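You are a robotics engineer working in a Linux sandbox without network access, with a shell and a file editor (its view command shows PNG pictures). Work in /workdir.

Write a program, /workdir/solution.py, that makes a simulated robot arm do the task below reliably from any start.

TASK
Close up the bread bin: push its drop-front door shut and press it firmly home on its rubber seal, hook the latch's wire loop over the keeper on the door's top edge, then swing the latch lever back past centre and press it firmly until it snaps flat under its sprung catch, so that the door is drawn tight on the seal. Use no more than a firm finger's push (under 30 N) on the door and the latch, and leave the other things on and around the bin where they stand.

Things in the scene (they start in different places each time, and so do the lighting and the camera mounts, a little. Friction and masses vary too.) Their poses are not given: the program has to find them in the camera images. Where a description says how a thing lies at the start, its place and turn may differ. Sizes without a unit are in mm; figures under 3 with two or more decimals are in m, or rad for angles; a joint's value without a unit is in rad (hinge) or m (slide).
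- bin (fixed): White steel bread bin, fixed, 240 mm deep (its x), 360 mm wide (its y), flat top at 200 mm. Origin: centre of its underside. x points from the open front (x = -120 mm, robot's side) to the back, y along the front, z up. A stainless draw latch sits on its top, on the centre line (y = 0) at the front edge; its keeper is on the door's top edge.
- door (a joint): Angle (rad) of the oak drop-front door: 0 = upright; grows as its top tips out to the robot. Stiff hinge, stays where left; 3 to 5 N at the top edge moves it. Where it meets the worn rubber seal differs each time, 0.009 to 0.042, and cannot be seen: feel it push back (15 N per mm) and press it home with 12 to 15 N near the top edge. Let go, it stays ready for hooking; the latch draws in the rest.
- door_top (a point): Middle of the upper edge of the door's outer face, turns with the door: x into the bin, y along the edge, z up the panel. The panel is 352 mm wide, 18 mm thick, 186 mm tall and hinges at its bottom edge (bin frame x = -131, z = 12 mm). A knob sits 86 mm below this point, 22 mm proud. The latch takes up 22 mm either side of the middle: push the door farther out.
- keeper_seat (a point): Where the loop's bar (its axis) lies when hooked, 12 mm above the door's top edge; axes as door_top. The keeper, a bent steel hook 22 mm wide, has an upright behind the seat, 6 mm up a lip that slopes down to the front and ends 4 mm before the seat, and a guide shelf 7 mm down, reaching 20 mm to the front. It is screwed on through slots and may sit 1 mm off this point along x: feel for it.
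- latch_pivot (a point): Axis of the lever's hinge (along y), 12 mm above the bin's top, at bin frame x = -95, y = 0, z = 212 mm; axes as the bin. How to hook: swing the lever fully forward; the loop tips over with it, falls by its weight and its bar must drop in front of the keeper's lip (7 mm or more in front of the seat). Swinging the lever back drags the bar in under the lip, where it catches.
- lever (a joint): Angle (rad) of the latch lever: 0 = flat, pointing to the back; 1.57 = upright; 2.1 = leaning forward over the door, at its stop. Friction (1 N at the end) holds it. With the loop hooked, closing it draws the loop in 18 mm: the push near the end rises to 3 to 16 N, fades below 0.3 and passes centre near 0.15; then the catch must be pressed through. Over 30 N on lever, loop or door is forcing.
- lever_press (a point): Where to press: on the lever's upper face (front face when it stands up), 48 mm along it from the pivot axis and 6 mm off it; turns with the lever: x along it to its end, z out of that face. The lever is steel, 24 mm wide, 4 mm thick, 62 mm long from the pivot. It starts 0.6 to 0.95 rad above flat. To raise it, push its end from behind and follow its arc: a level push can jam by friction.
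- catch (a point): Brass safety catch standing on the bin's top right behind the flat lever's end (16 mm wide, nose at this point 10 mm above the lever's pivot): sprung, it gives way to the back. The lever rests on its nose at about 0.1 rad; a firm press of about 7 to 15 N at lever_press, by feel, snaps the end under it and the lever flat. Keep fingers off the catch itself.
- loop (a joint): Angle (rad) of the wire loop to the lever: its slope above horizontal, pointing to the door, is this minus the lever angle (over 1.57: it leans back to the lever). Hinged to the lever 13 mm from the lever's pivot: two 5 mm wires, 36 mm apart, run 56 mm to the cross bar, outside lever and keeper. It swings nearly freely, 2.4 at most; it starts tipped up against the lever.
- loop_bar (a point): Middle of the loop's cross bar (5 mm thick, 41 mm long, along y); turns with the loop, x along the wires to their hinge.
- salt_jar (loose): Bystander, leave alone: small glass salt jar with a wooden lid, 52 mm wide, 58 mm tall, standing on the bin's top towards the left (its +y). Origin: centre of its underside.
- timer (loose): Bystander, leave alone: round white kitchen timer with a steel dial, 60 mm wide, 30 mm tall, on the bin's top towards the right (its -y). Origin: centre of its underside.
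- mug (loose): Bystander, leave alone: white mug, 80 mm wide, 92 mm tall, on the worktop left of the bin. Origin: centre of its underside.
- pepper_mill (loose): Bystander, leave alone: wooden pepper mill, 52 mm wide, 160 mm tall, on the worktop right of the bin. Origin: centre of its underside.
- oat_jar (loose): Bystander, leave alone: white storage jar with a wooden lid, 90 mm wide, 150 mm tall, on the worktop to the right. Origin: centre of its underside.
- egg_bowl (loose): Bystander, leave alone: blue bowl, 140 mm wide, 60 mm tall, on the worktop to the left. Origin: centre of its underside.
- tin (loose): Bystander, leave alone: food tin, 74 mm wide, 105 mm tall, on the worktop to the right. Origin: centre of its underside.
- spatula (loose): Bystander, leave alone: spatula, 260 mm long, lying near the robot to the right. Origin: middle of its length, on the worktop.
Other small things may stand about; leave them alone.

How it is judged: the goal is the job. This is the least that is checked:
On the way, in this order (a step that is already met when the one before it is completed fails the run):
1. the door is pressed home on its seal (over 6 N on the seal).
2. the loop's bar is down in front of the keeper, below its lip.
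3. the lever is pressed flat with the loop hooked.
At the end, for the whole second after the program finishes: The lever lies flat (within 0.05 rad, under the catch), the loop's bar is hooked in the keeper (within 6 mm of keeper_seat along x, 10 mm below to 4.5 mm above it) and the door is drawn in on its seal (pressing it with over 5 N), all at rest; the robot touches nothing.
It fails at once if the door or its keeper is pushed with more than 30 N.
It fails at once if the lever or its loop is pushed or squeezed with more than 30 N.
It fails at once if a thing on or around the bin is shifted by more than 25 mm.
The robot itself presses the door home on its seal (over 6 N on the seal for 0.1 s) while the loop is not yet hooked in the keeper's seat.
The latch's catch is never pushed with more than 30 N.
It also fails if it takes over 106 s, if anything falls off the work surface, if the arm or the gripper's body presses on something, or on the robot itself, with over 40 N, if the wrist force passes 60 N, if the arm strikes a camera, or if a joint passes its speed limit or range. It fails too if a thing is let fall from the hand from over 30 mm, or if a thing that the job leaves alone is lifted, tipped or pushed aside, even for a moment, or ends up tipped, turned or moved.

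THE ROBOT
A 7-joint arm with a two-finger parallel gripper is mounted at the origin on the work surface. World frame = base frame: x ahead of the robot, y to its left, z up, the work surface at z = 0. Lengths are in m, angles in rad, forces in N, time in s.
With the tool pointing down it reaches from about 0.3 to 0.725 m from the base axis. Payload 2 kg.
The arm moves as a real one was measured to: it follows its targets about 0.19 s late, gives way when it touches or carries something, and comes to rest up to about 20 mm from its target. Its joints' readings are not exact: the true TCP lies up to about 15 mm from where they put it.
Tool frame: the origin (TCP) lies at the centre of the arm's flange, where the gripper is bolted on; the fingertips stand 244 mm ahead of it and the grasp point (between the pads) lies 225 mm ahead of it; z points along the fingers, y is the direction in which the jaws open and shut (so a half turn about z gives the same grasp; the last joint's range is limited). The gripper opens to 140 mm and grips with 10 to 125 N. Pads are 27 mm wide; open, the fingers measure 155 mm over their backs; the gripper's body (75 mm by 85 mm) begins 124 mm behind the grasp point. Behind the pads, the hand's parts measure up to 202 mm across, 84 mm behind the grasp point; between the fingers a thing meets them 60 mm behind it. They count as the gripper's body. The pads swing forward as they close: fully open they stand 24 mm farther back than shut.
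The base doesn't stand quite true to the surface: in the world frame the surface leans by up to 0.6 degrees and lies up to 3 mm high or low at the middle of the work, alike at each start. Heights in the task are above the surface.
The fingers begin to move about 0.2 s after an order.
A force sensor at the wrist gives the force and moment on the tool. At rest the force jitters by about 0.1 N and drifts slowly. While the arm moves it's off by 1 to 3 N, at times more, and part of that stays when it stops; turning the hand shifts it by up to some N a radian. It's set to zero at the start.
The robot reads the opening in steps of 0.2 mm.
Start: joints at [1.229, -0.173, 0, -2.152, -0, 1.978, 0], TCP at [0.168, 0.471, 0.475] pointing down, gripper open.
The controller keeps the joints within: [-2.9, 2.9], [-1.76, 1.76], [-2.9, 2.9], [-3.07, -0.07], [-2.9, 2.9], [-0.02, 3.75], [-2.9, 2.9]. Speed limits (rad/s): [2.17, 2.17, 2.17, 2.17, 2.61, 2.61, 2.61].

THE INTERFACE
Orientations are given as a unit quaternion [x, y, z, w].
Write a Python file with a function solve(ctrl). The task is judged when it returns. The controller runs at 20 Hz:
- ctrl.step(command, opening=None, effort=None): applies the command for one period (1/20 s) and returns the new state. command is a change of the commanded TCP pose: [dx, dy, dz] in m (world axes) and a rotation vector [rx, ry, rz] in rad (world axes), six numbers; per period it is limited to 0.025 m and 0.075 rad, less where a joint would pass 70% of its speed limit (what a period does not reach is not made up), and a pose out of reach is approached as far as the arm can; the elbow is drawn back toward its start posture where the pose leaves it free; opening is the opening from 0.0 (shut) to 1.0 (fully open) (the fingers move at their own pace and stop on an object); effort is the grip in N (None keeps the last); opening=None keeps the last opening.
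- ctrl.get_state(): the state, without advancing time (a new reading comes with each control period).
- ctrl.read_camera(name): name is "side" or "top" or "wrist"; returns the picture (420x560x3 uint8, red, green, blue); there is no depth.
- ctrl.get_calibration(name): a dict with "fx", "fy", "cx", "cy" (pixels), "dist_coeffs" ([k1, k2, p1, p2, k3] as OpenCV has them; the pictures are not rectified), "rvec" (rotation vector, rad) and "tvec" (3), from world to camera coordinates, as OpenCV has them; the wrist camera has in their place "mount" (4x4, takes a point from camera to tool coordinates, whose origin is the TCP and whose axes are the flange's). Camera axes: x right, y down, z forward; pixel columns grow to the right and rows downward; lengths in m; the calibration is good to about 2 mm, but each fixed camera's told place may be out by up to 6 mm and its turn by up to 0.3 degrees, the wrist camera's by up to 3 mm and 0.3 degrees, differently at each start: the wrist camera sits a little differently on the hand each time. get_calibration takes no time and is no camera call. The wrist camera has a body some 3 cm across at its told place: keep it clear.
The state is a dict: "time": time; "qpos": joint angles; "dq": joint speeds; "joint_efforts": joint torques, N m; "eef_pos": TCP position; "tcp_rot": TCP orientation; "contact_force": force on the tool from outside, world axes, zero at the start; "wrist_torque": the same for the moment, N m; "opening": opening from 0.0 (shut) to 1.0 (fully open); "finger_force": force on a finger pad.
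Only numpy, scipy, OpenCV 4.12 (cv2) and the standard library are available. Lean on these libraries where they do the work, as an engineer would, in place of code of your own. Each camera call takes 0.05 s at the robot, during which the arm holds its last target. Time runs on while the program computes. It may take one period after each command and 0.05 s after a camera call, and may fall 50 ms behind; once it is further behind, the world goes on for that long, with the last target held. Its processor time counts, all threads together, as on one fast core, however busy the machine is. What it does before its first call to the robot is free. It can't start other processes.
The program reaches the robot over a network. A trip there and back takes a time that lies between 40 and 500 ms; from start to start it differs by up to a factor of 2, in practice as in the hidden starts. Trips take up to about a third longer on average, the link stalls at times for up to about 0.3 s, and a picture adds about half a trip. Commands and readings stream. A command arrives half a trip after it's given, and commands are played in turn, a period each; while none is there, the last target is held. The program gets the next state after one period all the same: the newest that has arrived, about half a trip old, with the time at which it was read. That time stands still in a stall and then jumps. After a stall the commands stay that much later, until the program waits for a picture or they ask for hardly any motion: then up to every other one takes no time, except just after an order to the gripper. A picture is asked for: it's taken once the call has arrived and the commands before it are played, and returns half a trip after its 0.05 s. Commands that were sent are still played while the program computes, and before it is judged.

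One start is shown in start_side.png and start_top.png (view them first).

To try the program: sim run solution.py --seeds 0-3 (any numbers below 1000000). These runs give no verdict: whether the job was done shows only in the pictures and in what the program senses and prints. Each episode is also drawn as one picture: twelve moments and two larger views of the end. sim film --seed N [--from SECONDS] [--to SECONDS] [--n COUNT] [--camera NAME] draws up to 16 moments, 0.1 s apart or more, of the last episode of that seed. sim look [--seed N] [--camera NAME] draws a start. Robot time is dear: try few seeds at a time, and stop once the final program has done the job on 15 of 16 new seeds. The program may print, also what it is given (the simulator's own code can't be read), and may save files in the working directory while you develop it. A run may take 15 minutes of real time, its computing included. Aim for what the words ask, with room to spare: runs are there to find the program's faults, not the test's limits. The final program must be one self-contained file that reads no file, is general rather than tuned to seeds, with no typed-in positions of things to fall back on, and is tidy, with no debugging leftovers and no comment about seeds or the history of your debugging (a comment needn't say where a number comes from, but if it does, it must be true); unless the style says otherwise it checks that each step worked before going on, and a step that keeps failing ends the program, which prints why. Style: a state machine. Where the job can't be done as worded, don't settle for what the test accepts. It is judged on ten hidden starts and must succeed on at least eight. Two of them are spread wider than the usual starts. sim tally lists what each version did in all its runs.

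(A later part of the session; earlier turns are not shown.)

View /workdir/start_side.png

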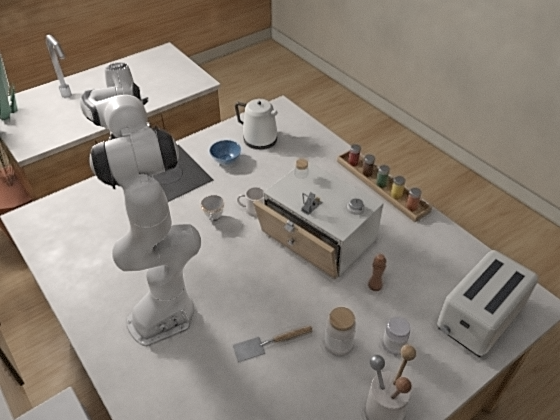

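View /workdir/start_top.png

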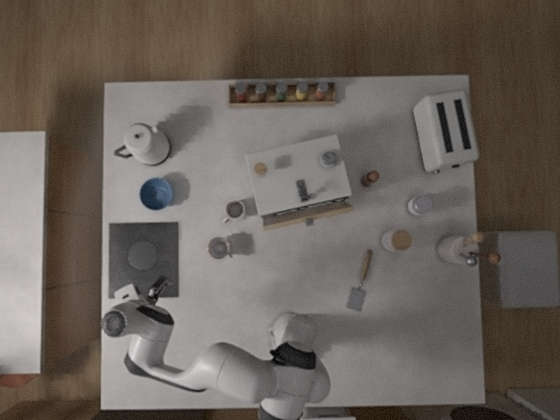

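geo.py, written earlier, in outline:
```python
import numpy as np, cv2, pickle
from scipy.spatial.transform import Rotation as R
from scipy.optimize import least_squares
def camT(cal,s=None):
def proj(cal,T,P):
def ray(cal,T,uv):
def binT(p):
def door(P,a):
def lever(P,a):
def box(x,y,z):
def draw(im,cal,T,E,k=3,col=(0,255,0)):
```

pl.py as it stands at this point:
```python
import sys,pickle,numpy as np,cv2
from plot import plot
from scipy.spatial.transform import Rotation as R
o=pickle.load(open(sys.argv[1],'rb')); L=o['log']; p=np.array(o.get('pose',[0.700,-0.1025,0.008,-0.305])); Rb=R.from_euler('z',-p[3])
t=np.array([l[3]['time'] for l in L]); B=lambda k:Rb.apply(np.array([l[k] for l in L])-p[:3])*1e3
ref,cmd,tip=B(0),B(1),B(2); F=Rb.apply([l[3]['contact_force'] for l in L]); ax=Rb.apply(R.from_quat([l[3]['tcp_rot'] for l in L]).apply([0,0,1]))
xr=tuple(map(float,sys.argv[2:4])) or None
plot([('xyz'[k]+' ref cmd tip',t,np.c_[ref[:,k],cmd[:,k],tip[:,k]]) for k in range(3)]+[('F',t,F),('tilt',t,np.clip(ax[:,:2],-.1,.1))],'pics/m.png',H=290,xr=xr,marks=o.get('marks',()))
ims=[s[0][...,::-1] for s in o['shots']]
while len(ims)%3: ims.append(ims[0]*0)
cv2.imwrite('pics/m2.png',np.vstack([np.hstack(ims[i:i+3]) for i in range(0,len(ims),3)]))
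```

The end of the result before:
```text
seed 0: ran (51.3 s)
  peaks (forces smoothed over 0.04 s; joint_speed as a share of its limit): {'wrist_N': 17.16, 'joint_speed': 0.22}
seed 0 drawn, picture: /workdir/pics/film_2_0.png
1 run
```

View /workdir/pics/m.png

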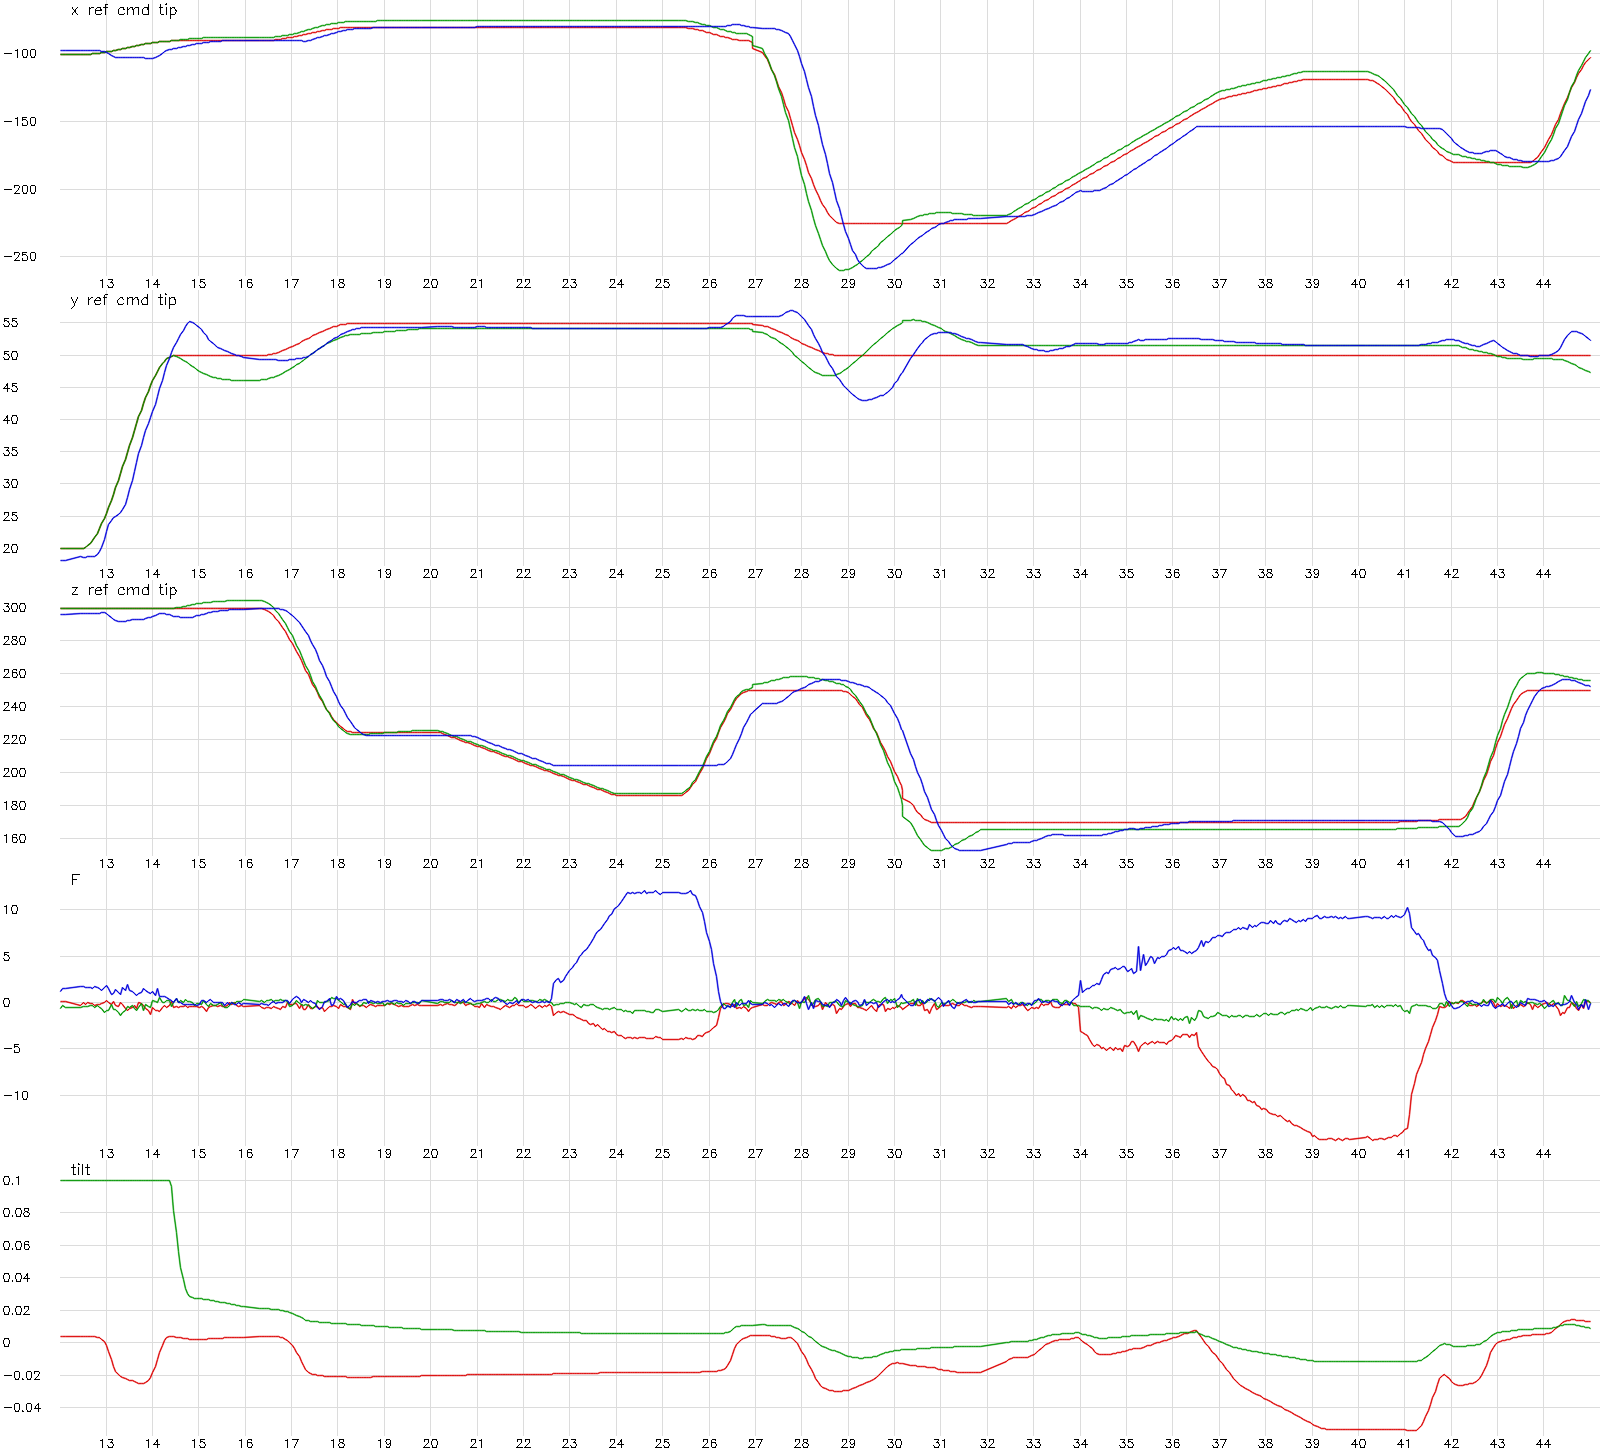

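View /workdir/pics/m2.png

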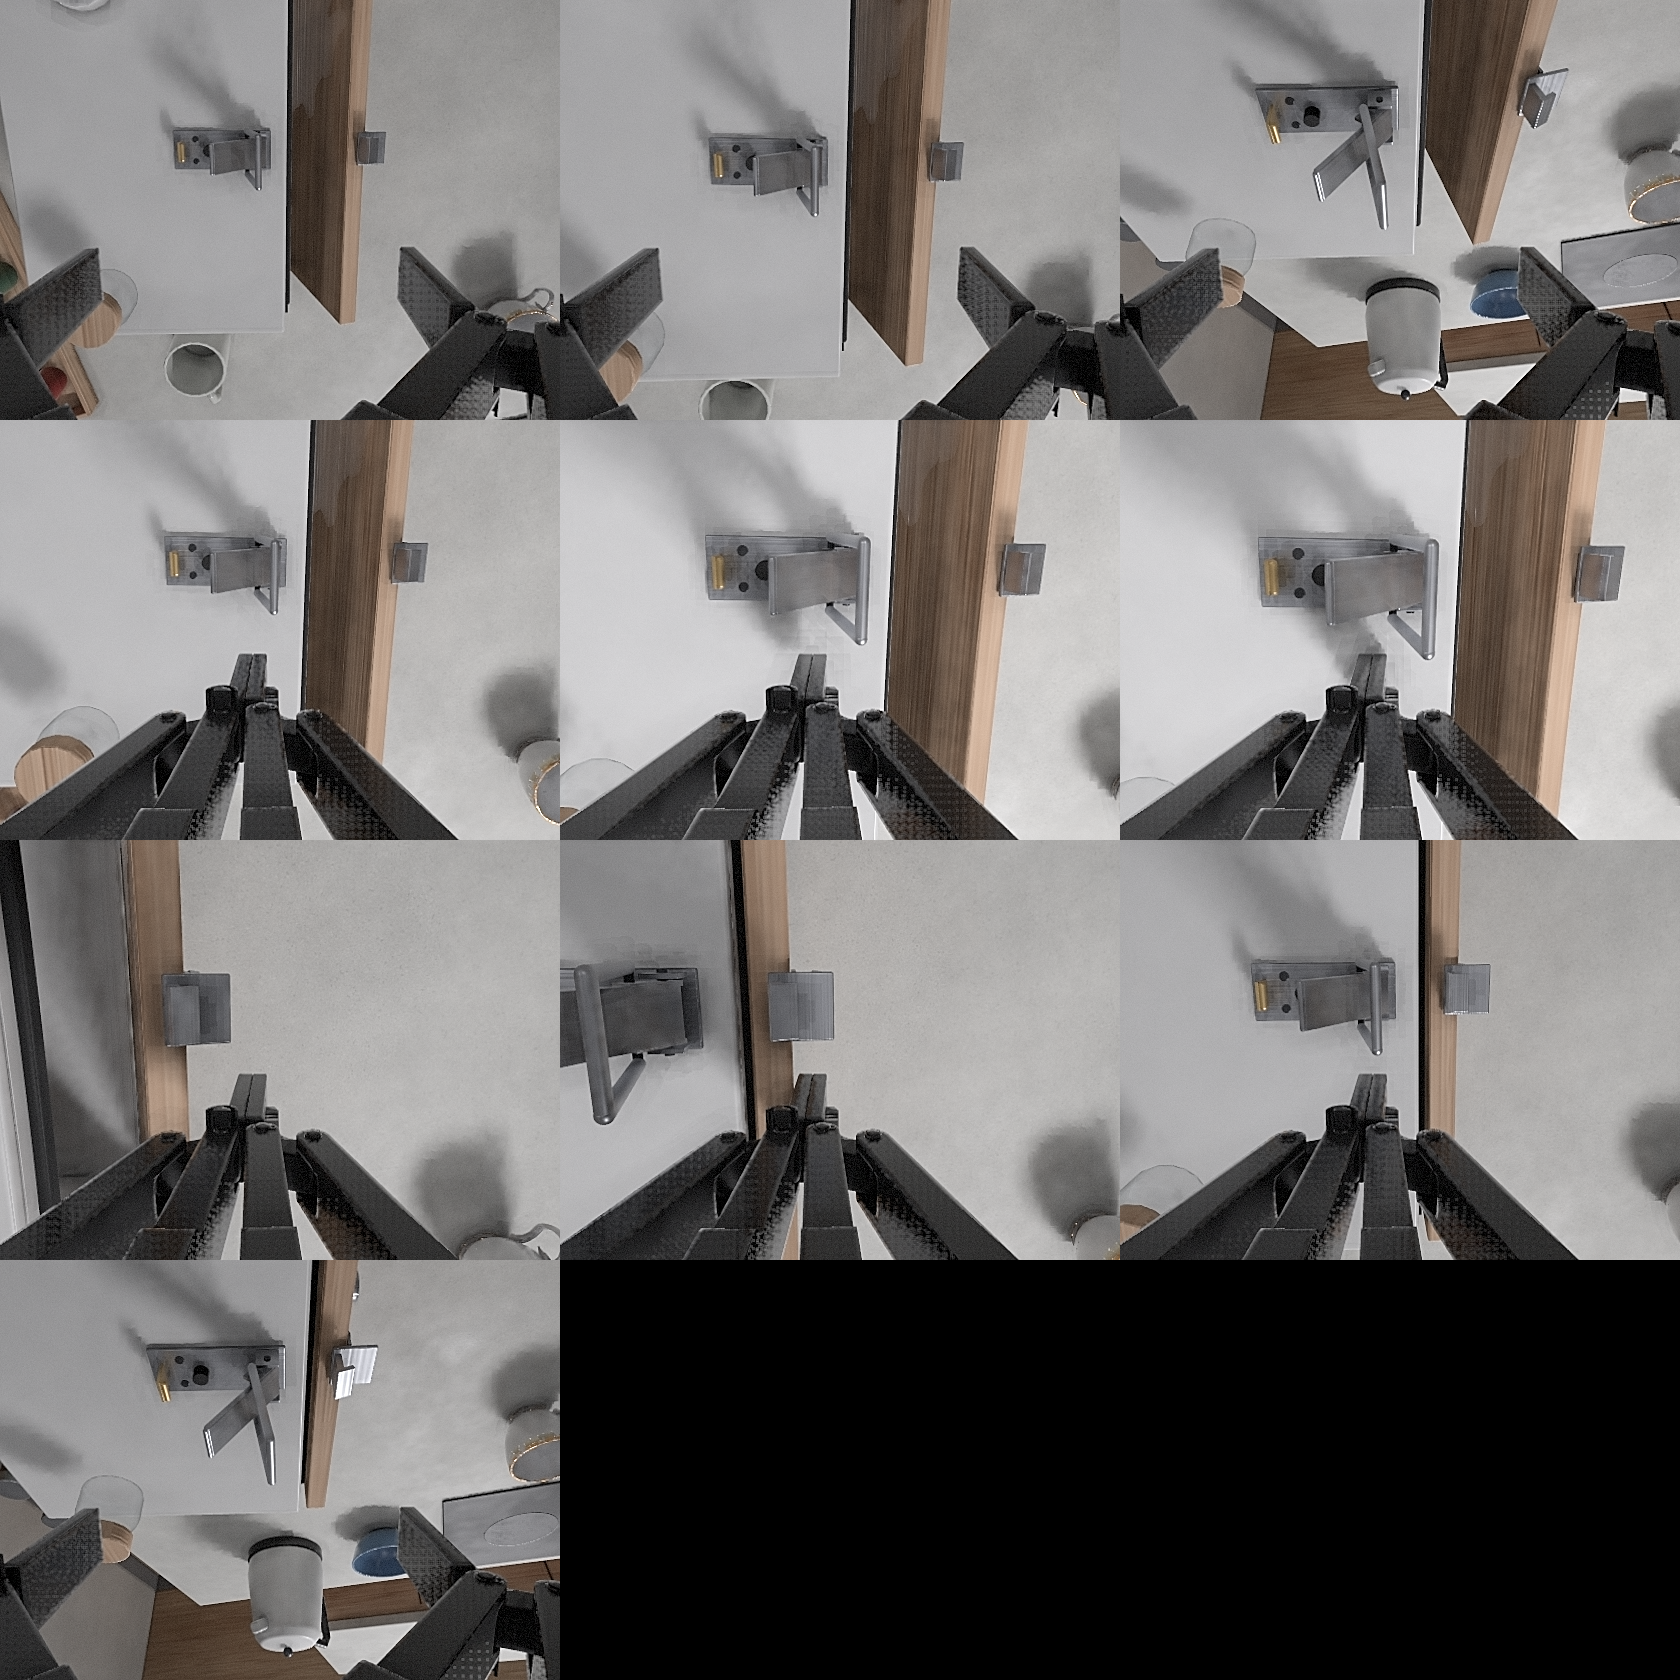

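```bash
cd /workdir; cat > t2.py <<'E'
from geo import *
o=pickle.load(open('d/ex2.pkl','rb'))
def crop(i,x,y,w,h,k):
    im=big(o['shots'][i][0][y:y+h,x:x+w],k)
    for u in range(-(-x//20)*20,x+w,20): cv2.putText(im,str(u),(int((u-x+.5)*k),12),0,.4,(0,0,255)); cv2.line(im,(int((u-x+.5)*k),0),(int((u-x+.5)*k),20),(0,0,255))
    for v in range(-(-y//20)*20,y+h,20): cv2.putText(im,str(v),(0,int((v-y+.5)*k)),0,.4,(0,0,255)); cv2.line(im,(0,int((v-y+.5)*k)),(20,int((v-y+.5)*k)),(0,0,255))
    return im
cv2.imwrite('pics/m.png',np.vstack([crop(5,120,100,400,170,4),crop(8,120,100,400,170,4)]))
cv2.imwrite('pics/m2.png',np.vstack([crop(2,130,60,320,180,5),crop(9,100,60,320,180,5)]))
E
python3 t2.py
```

View /workdir/pics/m.png

View /workdir/pics/m2.png

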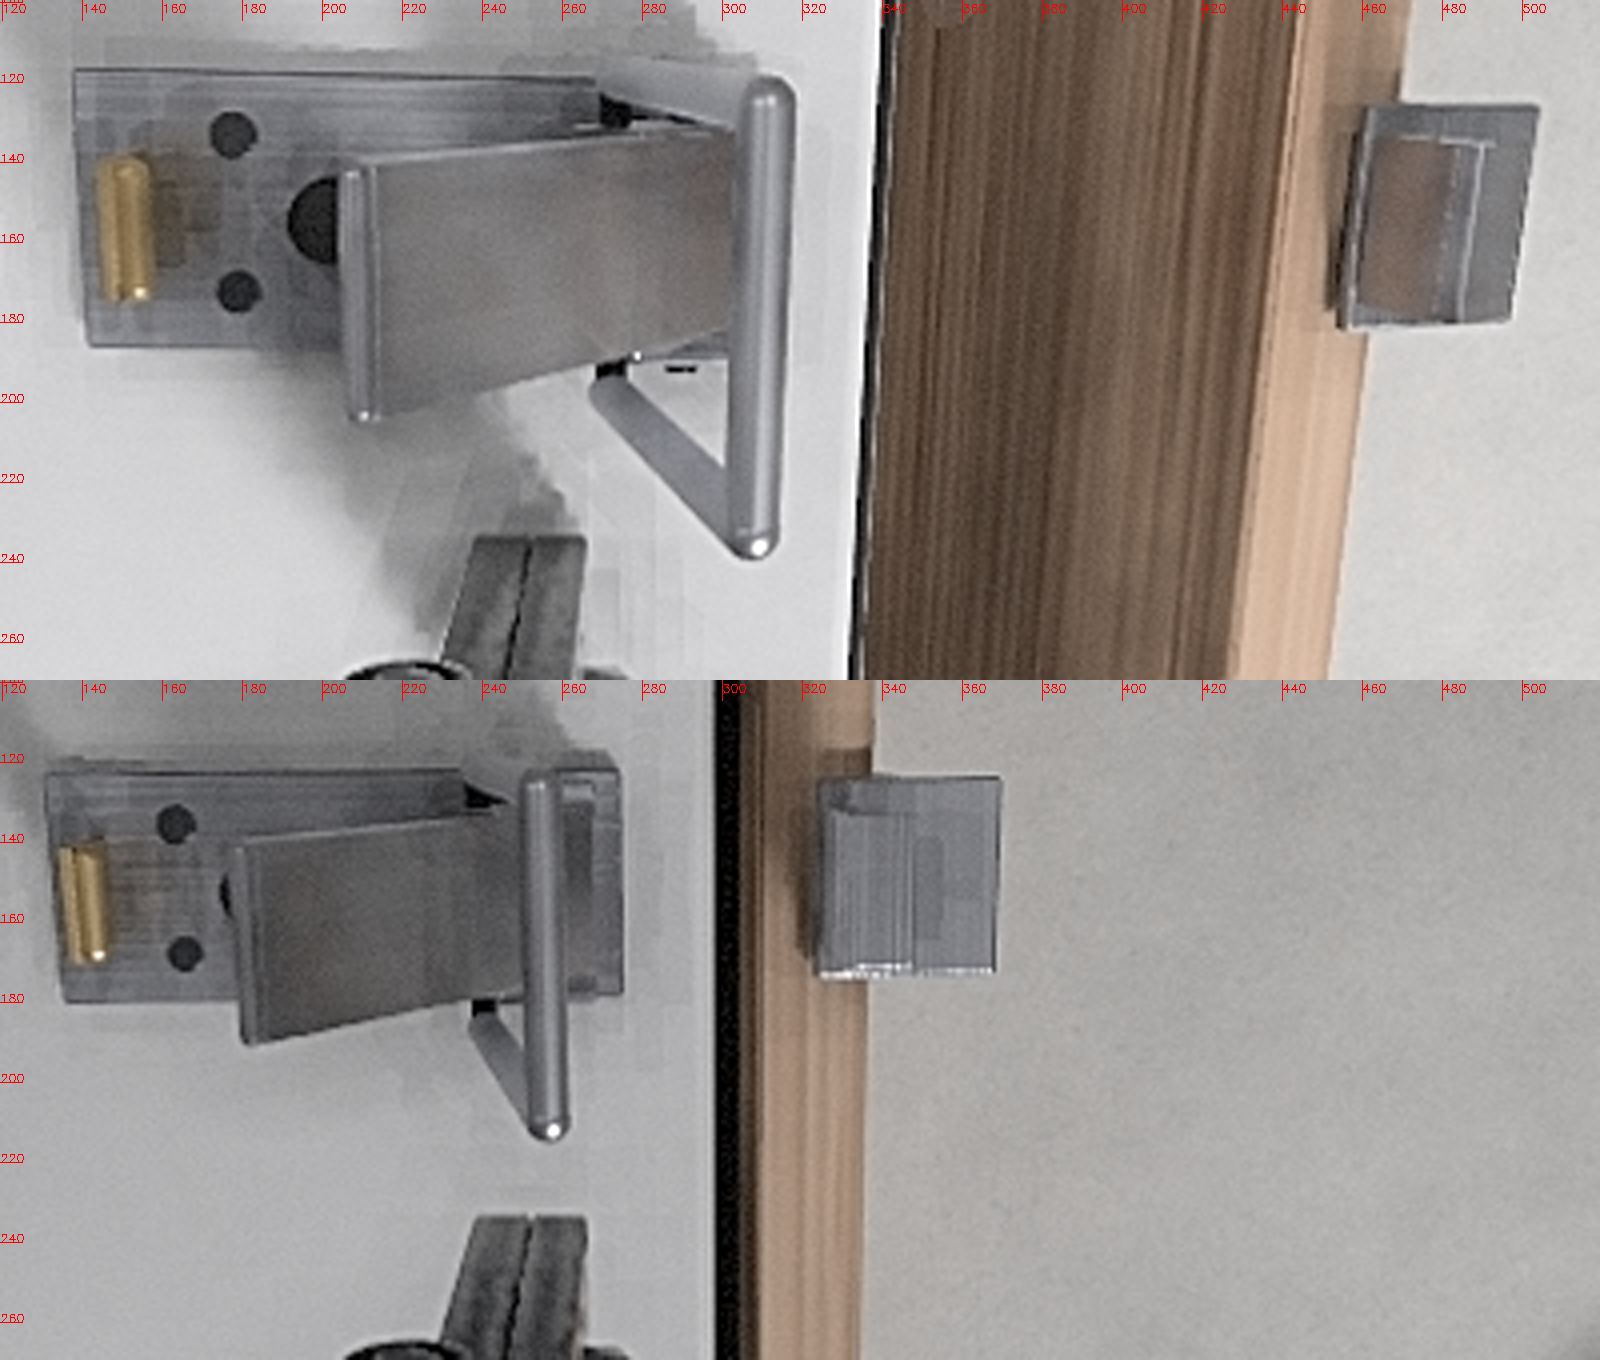

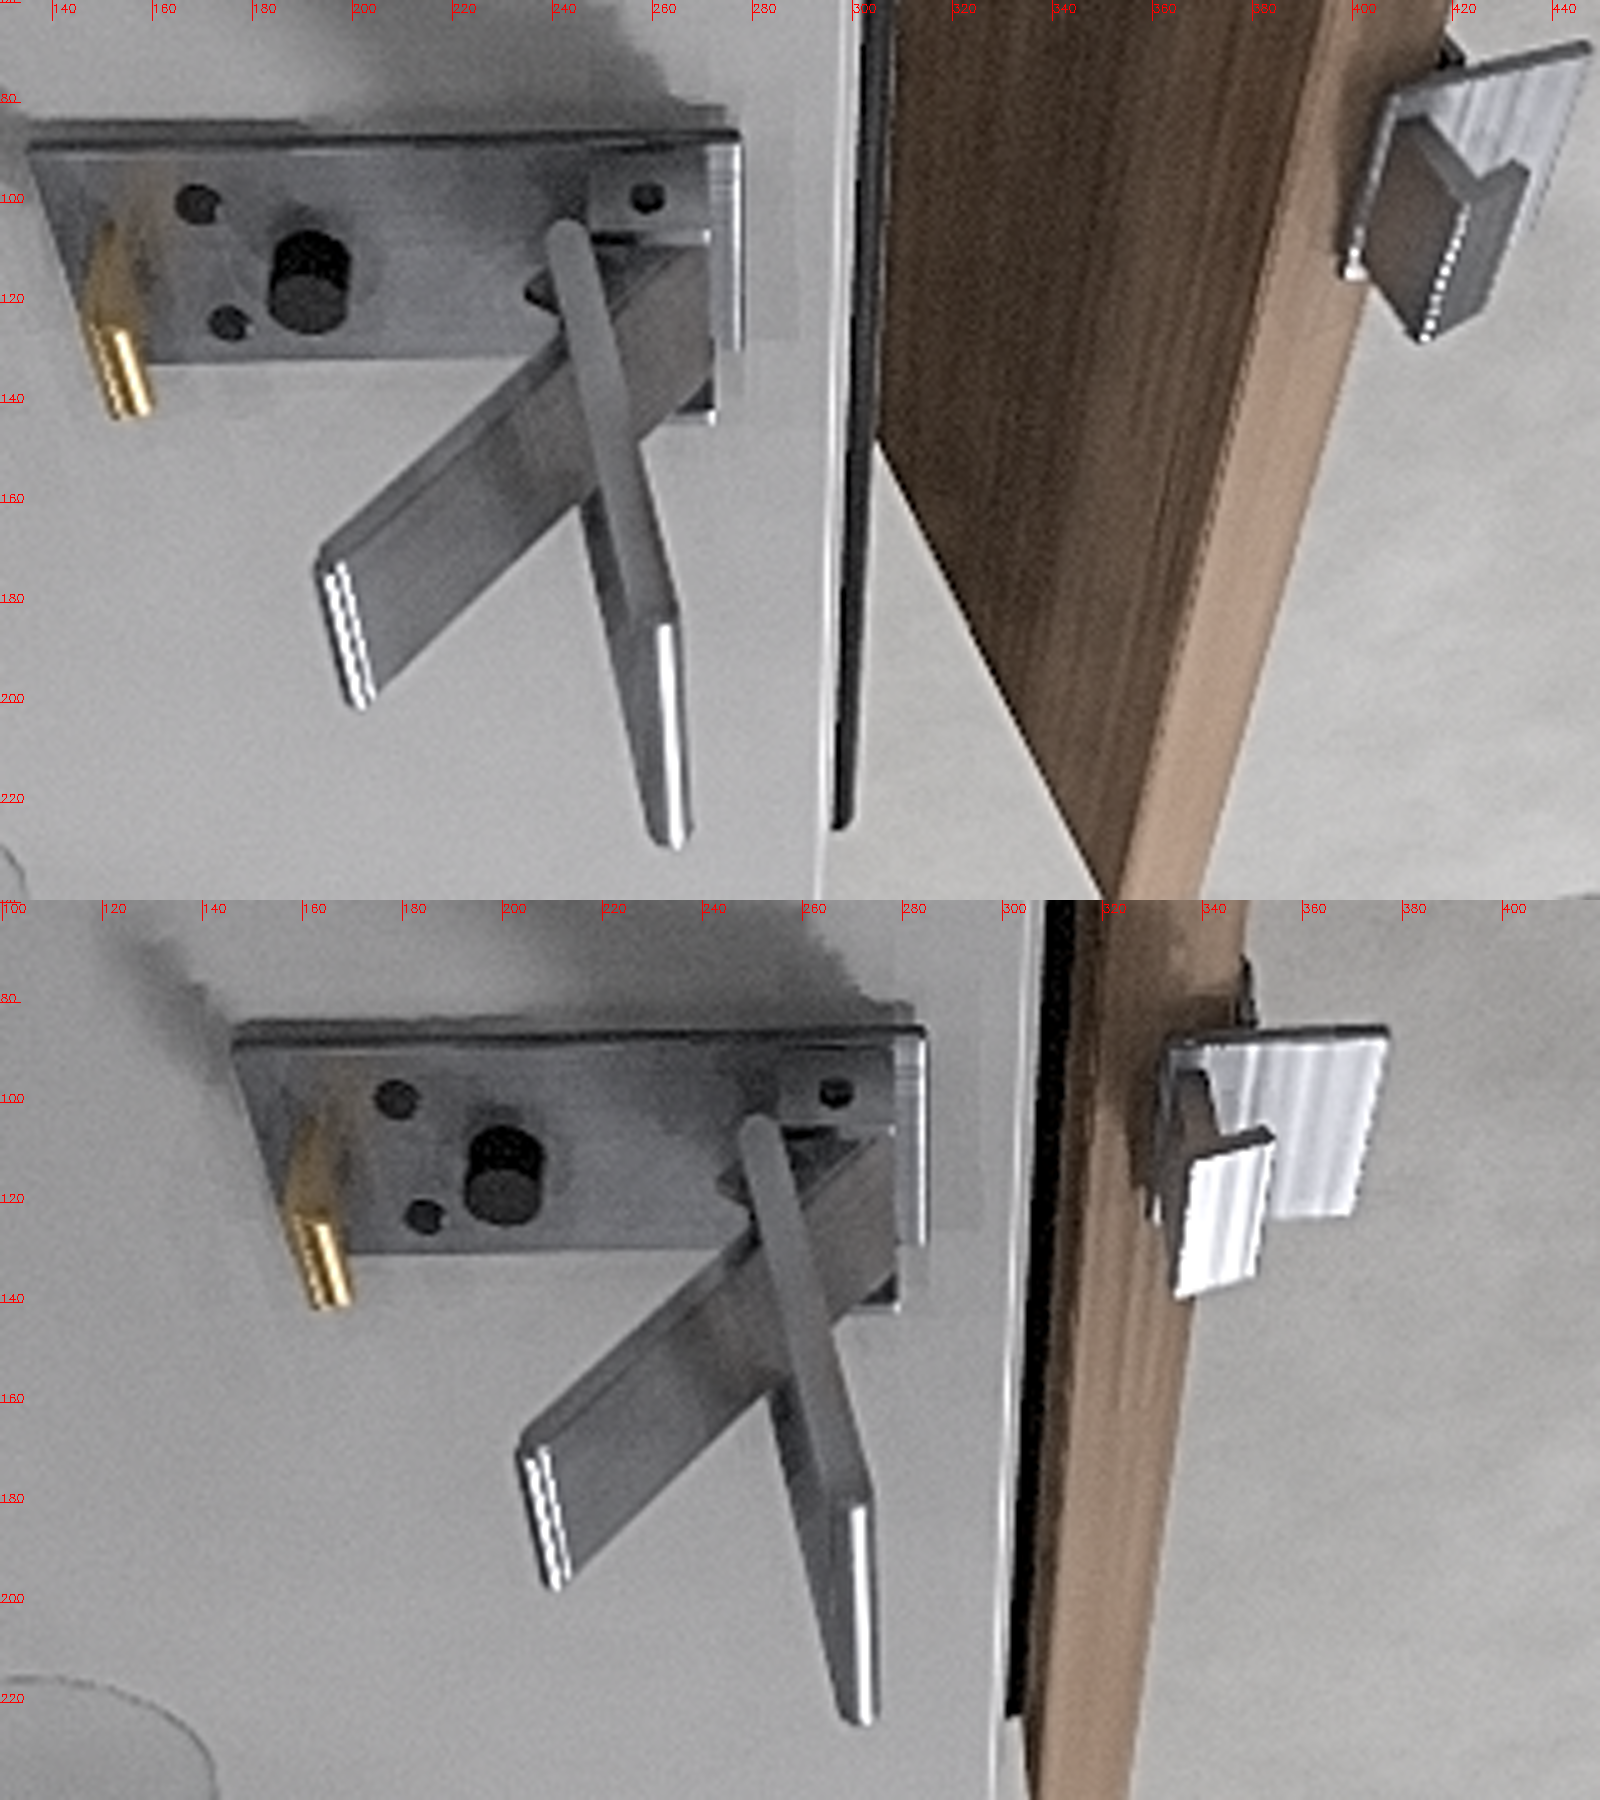

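```bash
cd /workdir; cat > t3.py <<'E'
from geo import *
o=pickle.load(open('d/ex2.pkl','rb')); c=o['cal']['wrist']
c['mount'][:3,3]-=c['mount'][:3,:3]@np.array([1.7,5,0])/442*.232
names=dict(xb=-25,xf=-105,hw=16,zp=202,sx=-44,sy=9,py=17,lev=.85,lr=60,lo=4,bx=-90,bz=275,nx=-33,nz=222,ny=7,kx=-20,kz=5,kw=13,d0=.29,d1=.03,kb=4,lipx=-4,lipz=18,hx=13,hz=-1)
def pts(q):
    P={}
    for s,n in((-1,'M'),(1,'P')):
        P['B'+n]=[q['xb'],s*q['hw'],q['zp']];P['F'+n]=[q['xf'],s*q['hw'],q['zp']];P['S'+n]=[q['sx'],s*q['sy'],q['zp']+.5];P['piv'+n]=[-95,s*q['py'],212]
        P['L'+n]=lever([q['lr'],s*12,q['lo']],q['lev']); P['bar'+n]=[q['bx'],s*18,q['bz']]; P['N'+n]=[q['nx'],s*q['ny'],q['nz']]
        P['H'+n]=lever([q['hx'],s*18,q['hz']],q['lev'])
        for d in'01':
            P['K'+d+n]=door([q['kx'],s*q['kw'],q['kz']],q['d'+d]); P['Kb'+d+n]=door([q['kb'],s*q['kw'],q['kz']],q['d'+d]); P['lip'+d+n]=door([q['lipx'],s*11,q['lipz']],q['d'+d])
    P['Do']=door([0,176,0],q['d0']);P['Di']=door([18,176,0],q['d0']);P['C']=[-120,180,200];P['Do1']=door([0,176,0],q['d1']);P['Di1']=door([18,176,0],q['d1'])
    return P
obs={5:dict(BM=(138,118),BP=(141.5,187),SM=(177.3,133.8),SP=(178.7,173),LM=(208.5,142),LP=(211,204),barM=(312,125),barP=(307.5,234),NM=(152,143),NP=(153,171.5),K0M=(504,126.7),K0P=(497,180.5),Kb0M=(461,126.5),Kb0P=(454.5,182),lip0M=(492,136.5),HP=(272,199.5)),
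8:dict(BM=(131,123.3),BP=(135.3,181),FM=(274.3,122.3),FP=(275,179),SM=(163.3,136.2),SP=(165.5,168.8),LM=(180,141.5),LP=(182.5,191),barM=(254.5,127),barP=(256.5,210.5),NM=(142.5,143.5),NP=(143.5,168),K1M=(369.5,124.7),K1P=(368.3,173),Kb1M=(324.5,125.5),Kb1P=(323.5,174),lip1M=(347.5,134),HP=(240.5,187)),
2:dict(BM=(135.3,90),FM=(277.5,88.3),FP=(278.3,130),SM=(169,100.3),SP=(175.3,124.3),pivM=(259,99.2),LM=(196,171),LP=(202,199.5),barM=(260.5,183),barP=(263.5,225),NM=(153.5,126),NP=(157.5,140.5),K0M=(448,69.5),Kb0M=(406.5,79.5),Kb0P=(398.5,115.5),lip0M=(435,94),lip0P=(426.5,121),HM=(243,107.5),Do=(370.5,238),Di=(353.5,240.5),C=(293,254)),
9:dict(BM=(146,89.5),FM=(284.7,87.7),FP=(285,129.3),SM=(178.7,99.3),SP=(184.5,123),pivM=(266.7,98),LM=(206,168),LP=(211.5,195.5),barM=(269,179),barP=(271.3,220),NM=(163,124),NP=(167,138.5),K1M=(377,87),K1P=(370,123),Kb1M=(333.5,88.5),lip1M=(354.3,108),lip1P=(350.3,136.3),HM=(251.7,106.3),C=(298,250)),
0:dict(Do=(355,322),Di=(341,323),C=(283,332),SM=(193,139),SP=(195,160)),1:dict(Do=(362,363),Di=(346,365),C=(278,375),SM=(175,148),SP=(177,174))}
K=list(names); S=list(obs)
def Tof(x,j):
    e=x[4+len(K)+6*j:][:6]; Tc=np.eye(4); Tc[:3,:3]=R.from_rotvec(e[3:]).as_matrix(); Tc[:3,3]=e[:3]
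    piv=np.eye(4); piv[:3,3]=[-.09,0,.21]
    return camT(c,o['shots'][S[j]][1])@binT(x[:4])@piv@Tc@np.linalg.inv(piv)
def f(x):
    q=dict(zip(K,x[4:])); P=pts(q); r=[]
    for j,i in enumerate(S):
        T=Tof(x,j)
        for n,uv in obs[i].items(): r+=list((proj(c,T,np.array(P[n])/1e3)-uv)/(.6 if n[0] not in 'CD' else 1.5))
        e=x[4+len(K)+6*j:][:6]; r+=list(e[:3]/.002)+list(e[3:]/.01)
    s=o['shots'][5][1]; tip=np.linalg.inv(Tof(x,0))@np.linalg.inv(c['mount'])@[0,0,.244,1]
    r.append((tip[2]-.2)/.0005); r.append((np.linalg.norm(np.array(P['barM'])-P['HM'])-56)/.3); f.tip=tip
    return np.array(r)
x0=np.r_[.7,-.1025,.01,-.305,list(names.values()),np.zeros(6*len(S))]
r=least_squares(f,x0,loss='soft_l1',x_scale='jac'); x=r.x; print(x[:4],dict(zip(K,x[4:].round(3).tolist()))); print(x[4+len(K):].reshape(-1,6).round(4)); print(np.abs(r.fun).round(1),f.tip)
E
python3 t3.py
```

```text
[ 0.69657947 -0.10515238  0.00869053 -0.31023111] {'xb': -22.825, 'xf': -106.03, 'hw': 16.715, 'zp': 204.735, 'sx': -41.053, 'sy': 9.487, 'py': 15.037, 'lev': 0.919, 'lr': 60.933, 'lo': 5.914, 'bx': -97.145, 'bz': 277.827, 'nx': -33.22, 'nz': 223.179, 'ny': 6.227, 'kx': -16.09, 'kz': 5.151, 'kw': 14.353, 'd0': 0.291, 'd1': 0.034, 'kb': 11.061, 'lipx': -0.343, 'lipz': 19.306, 'hx': 13.691, 'hz': -0.192}
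[[-0.0001  0.0019  0.0037 -0.0089 -0.0253 -0.0001]
 [ 0.0004  0.0011  0.004  -0.0121 -0.0216 -0.0019]
 [-0.0035 -0.001  -0.0012 -0.0288 -0.0019  0.0041]
 [-0.0034 -0.0008 -0.0014 -0.0212 -0.0018 -0.002 ]
 [ 0.003  -0.0003 -0.0003 -0.0026 -0.0016  0.0016]
 [ 0.0022 -0.0003 -0.0013 -0.0076 -0.0027 -0.0015]]
[ 0.7  0.7  0.2  0.   0.5  0.1  0.4  0.2  1.5  4.9  0.6  2.2  0.8  0.6
  0.2  3.   0.1  1.3  0.8  0.5  0.4  0.2  1.5  0.   0.8  1.   0.6  0.9
 14.   1.8  0.1  1.8  0.   0.9  1.8  0.9  2.5  0.   0.4  0.7  1.2  0.5
  0.   0.2  0.1  0.   0.1  0.   0.3  0.5  0.1  2.8  1.6  0.9  0.5  0.5
  0.5  0.9  1.8  2.2  0.2  0.8  0.6  0.5  0.6  0.3  0.6  0.4  0.1  0.1
  0.9  2.   0.4  0.2  0.2  0.5  2.   1.2  2.2  0.2  0.2  0.4  0.1  0.3
  0.1  0.5  0.2  0.1  0.5  0.4  0.5  0.4  1.5  0.2  0.4  0.   0.6  0.2
  0.5  0.3  1.4  1.1  0.4  0.5  0.4  0.1  1.4  1.2  1.9  0.2  0.4  0.1
  2.3  1.8  0.1  0.3  0.4  0.4  0.1  2.   1.5  0.6  1.8  0.5  0.6  2.9
  0.2  0.4  0.2  0.3  0.1  0.4  0.6  0.2  0.3  0.   0.   0.3  0.4  0.5
  1.   0.9  0.3  0.3  1.3  0.   0.   0.8  0.1  0.7  0.8  0.5  1.   0.
  0.1  0.3  0.8  0.3  0.1  0.3  0.8  2.1  0.3  0.5  0.3  1.2  1.7  0.4
  0.7  2.1  0.2  0.2  0.6  0.1  1.   0.9  0.6  0.2  0.9  0.7  0.6  0.6
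  1.5  0.2  0.2  0.3  0.2  0.2  0.7  0.2  1.1  0.7  1.1  0.2  0.8  0.1
  0.9  0.   1.1  0.2  0.6  0.8  0.3  0.2  0.8  0.2] [-0.07728888  0.05560808  0.20042388  1.        ]
```

```bash
cd /workdir; sed -i 's/lip0M=(492,136.5)/lip0M=(484,136.5)/; s/r.append((tip\[2\]-.2)\/.0005)/r.append((q["zp"]-202)\/.05)/; s/list(e\[3:\]\/.01)/list(e[3:]\/.02)/' t3.py; python3 t3.py
```

```text
[ 0.69652569 -0.10464341  0.01027401 -0.31165527] {'xb': -22.321, 'xf': -105.99, 'hw': 16.842, 'zp': 202.004, 'sx': -40.635, 'sy': 9.549, 'py': 17.362, 'lev': 0.973, 'lr': 59.33, 'lo': 0.676, 'bx': -96.795, 'bz': 275.253, 'nx': -32.663, 'nz': 220.447, 'ny': 6.281, 'kx': -17.08, 'kz': 2.872, 'kw': 14.467, 'd0': 0.294, 'd1': 0.03, 'kb': 10.254, 'lipx': -1.238, 'lipz': 16.889, 'hx': 11.576, 'hz': -2.629}
[[-0.0001  0.0015  0.0032 -0.01   -0.0294  0.001 ]
 [ 0.0005  0.0006  0.0035 -0.0135 -0.0252 -0.0005]
 [-0.0033 -0.0003 -0.0015 -0.035  -0.0052  0.0034]
 [-0.0033 -0.0004 -0.0015 -0.0266 -0.0054 -0.0005]
 [ 0.003  -0.0006 -0.0004 -0.0119 -0.0065  0.0009]
 [ 0.002  -0.0005 -0.0006 -0.0229 -0.0061 -0.0043]]
[ 0.6  0.9  0.3  0.   0.4  0.1  0.4  0.1  1.6  4.4  0.6  1.7  0.9  1.5
  0.1  3.9  0.2  1.2  0.9  0.5  1.   0.2  2.1  0.2  0.8  0.9  0.6  0.9
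 26.7  1.5  0.2  2.3  0.1  0.7  1.6  0.5  1.5  0.   0.5  0.6  1.2  0.4
  0.   0.1  0.1  0.   0.1  0.1  0.3  0.5  0.1  2.3  1.6  0.8  0.4  1.2
  0.4  1.3  1.9  2.2  0.2  0.7  0.7  0.4  0.6  0.4  0.6  0.3  0.1  0.2
  0.8  1.7  0.4  0.2  0.2  0.3  1.8  0.7  1.3  0.   0.1  0.4  0.2  0.3
  0.   0.2  0.2  0.1  0.4  0.5  0.4  0.3  1.4  0.6  0.3  0.3  0.7  0.6
  0.3  1.   1.4  1.1  0.4  0.4  0.6  0.   1.8  1.   1.8  0.   0.4  0.1
  2.4  1.1  0.2  0.8  0.3  0.7  0.   2.3  1.3  0.1  1.7  0.2  0.8  1.8
  0.3  0.2  0.1  0.1  0.2  0.   0.6  0.3  0.2  0.1  0.1  0.4  0.2  0.3
  1.   0.5  0.4  0.1  1.4  0.2  0.1  0.1  0.   0.6  0.7  0.6  1.2  0.2
  0.2  0.2  0.7  0.6  0.1  0.1  0.8  2.4  0.3  0.7  0.4  1.7  1.7  0.2
  0.8  1.3  0.3  0.   0.7  0.2  0.9  0.8  0.5  0.2  0.9  0.7  0.6  0.7
  1.5  0.3  0.2  0.6  0.3  0.   0.6  0.3  1.1  0.6  0.7  0.1  0.8  0.1
  0.8  0.1  1.   0.3  0.3  1.1  0.3  0.2  0.1  0.5] [-0.07712483  0.05546164  0.19928825  1.        ]
```

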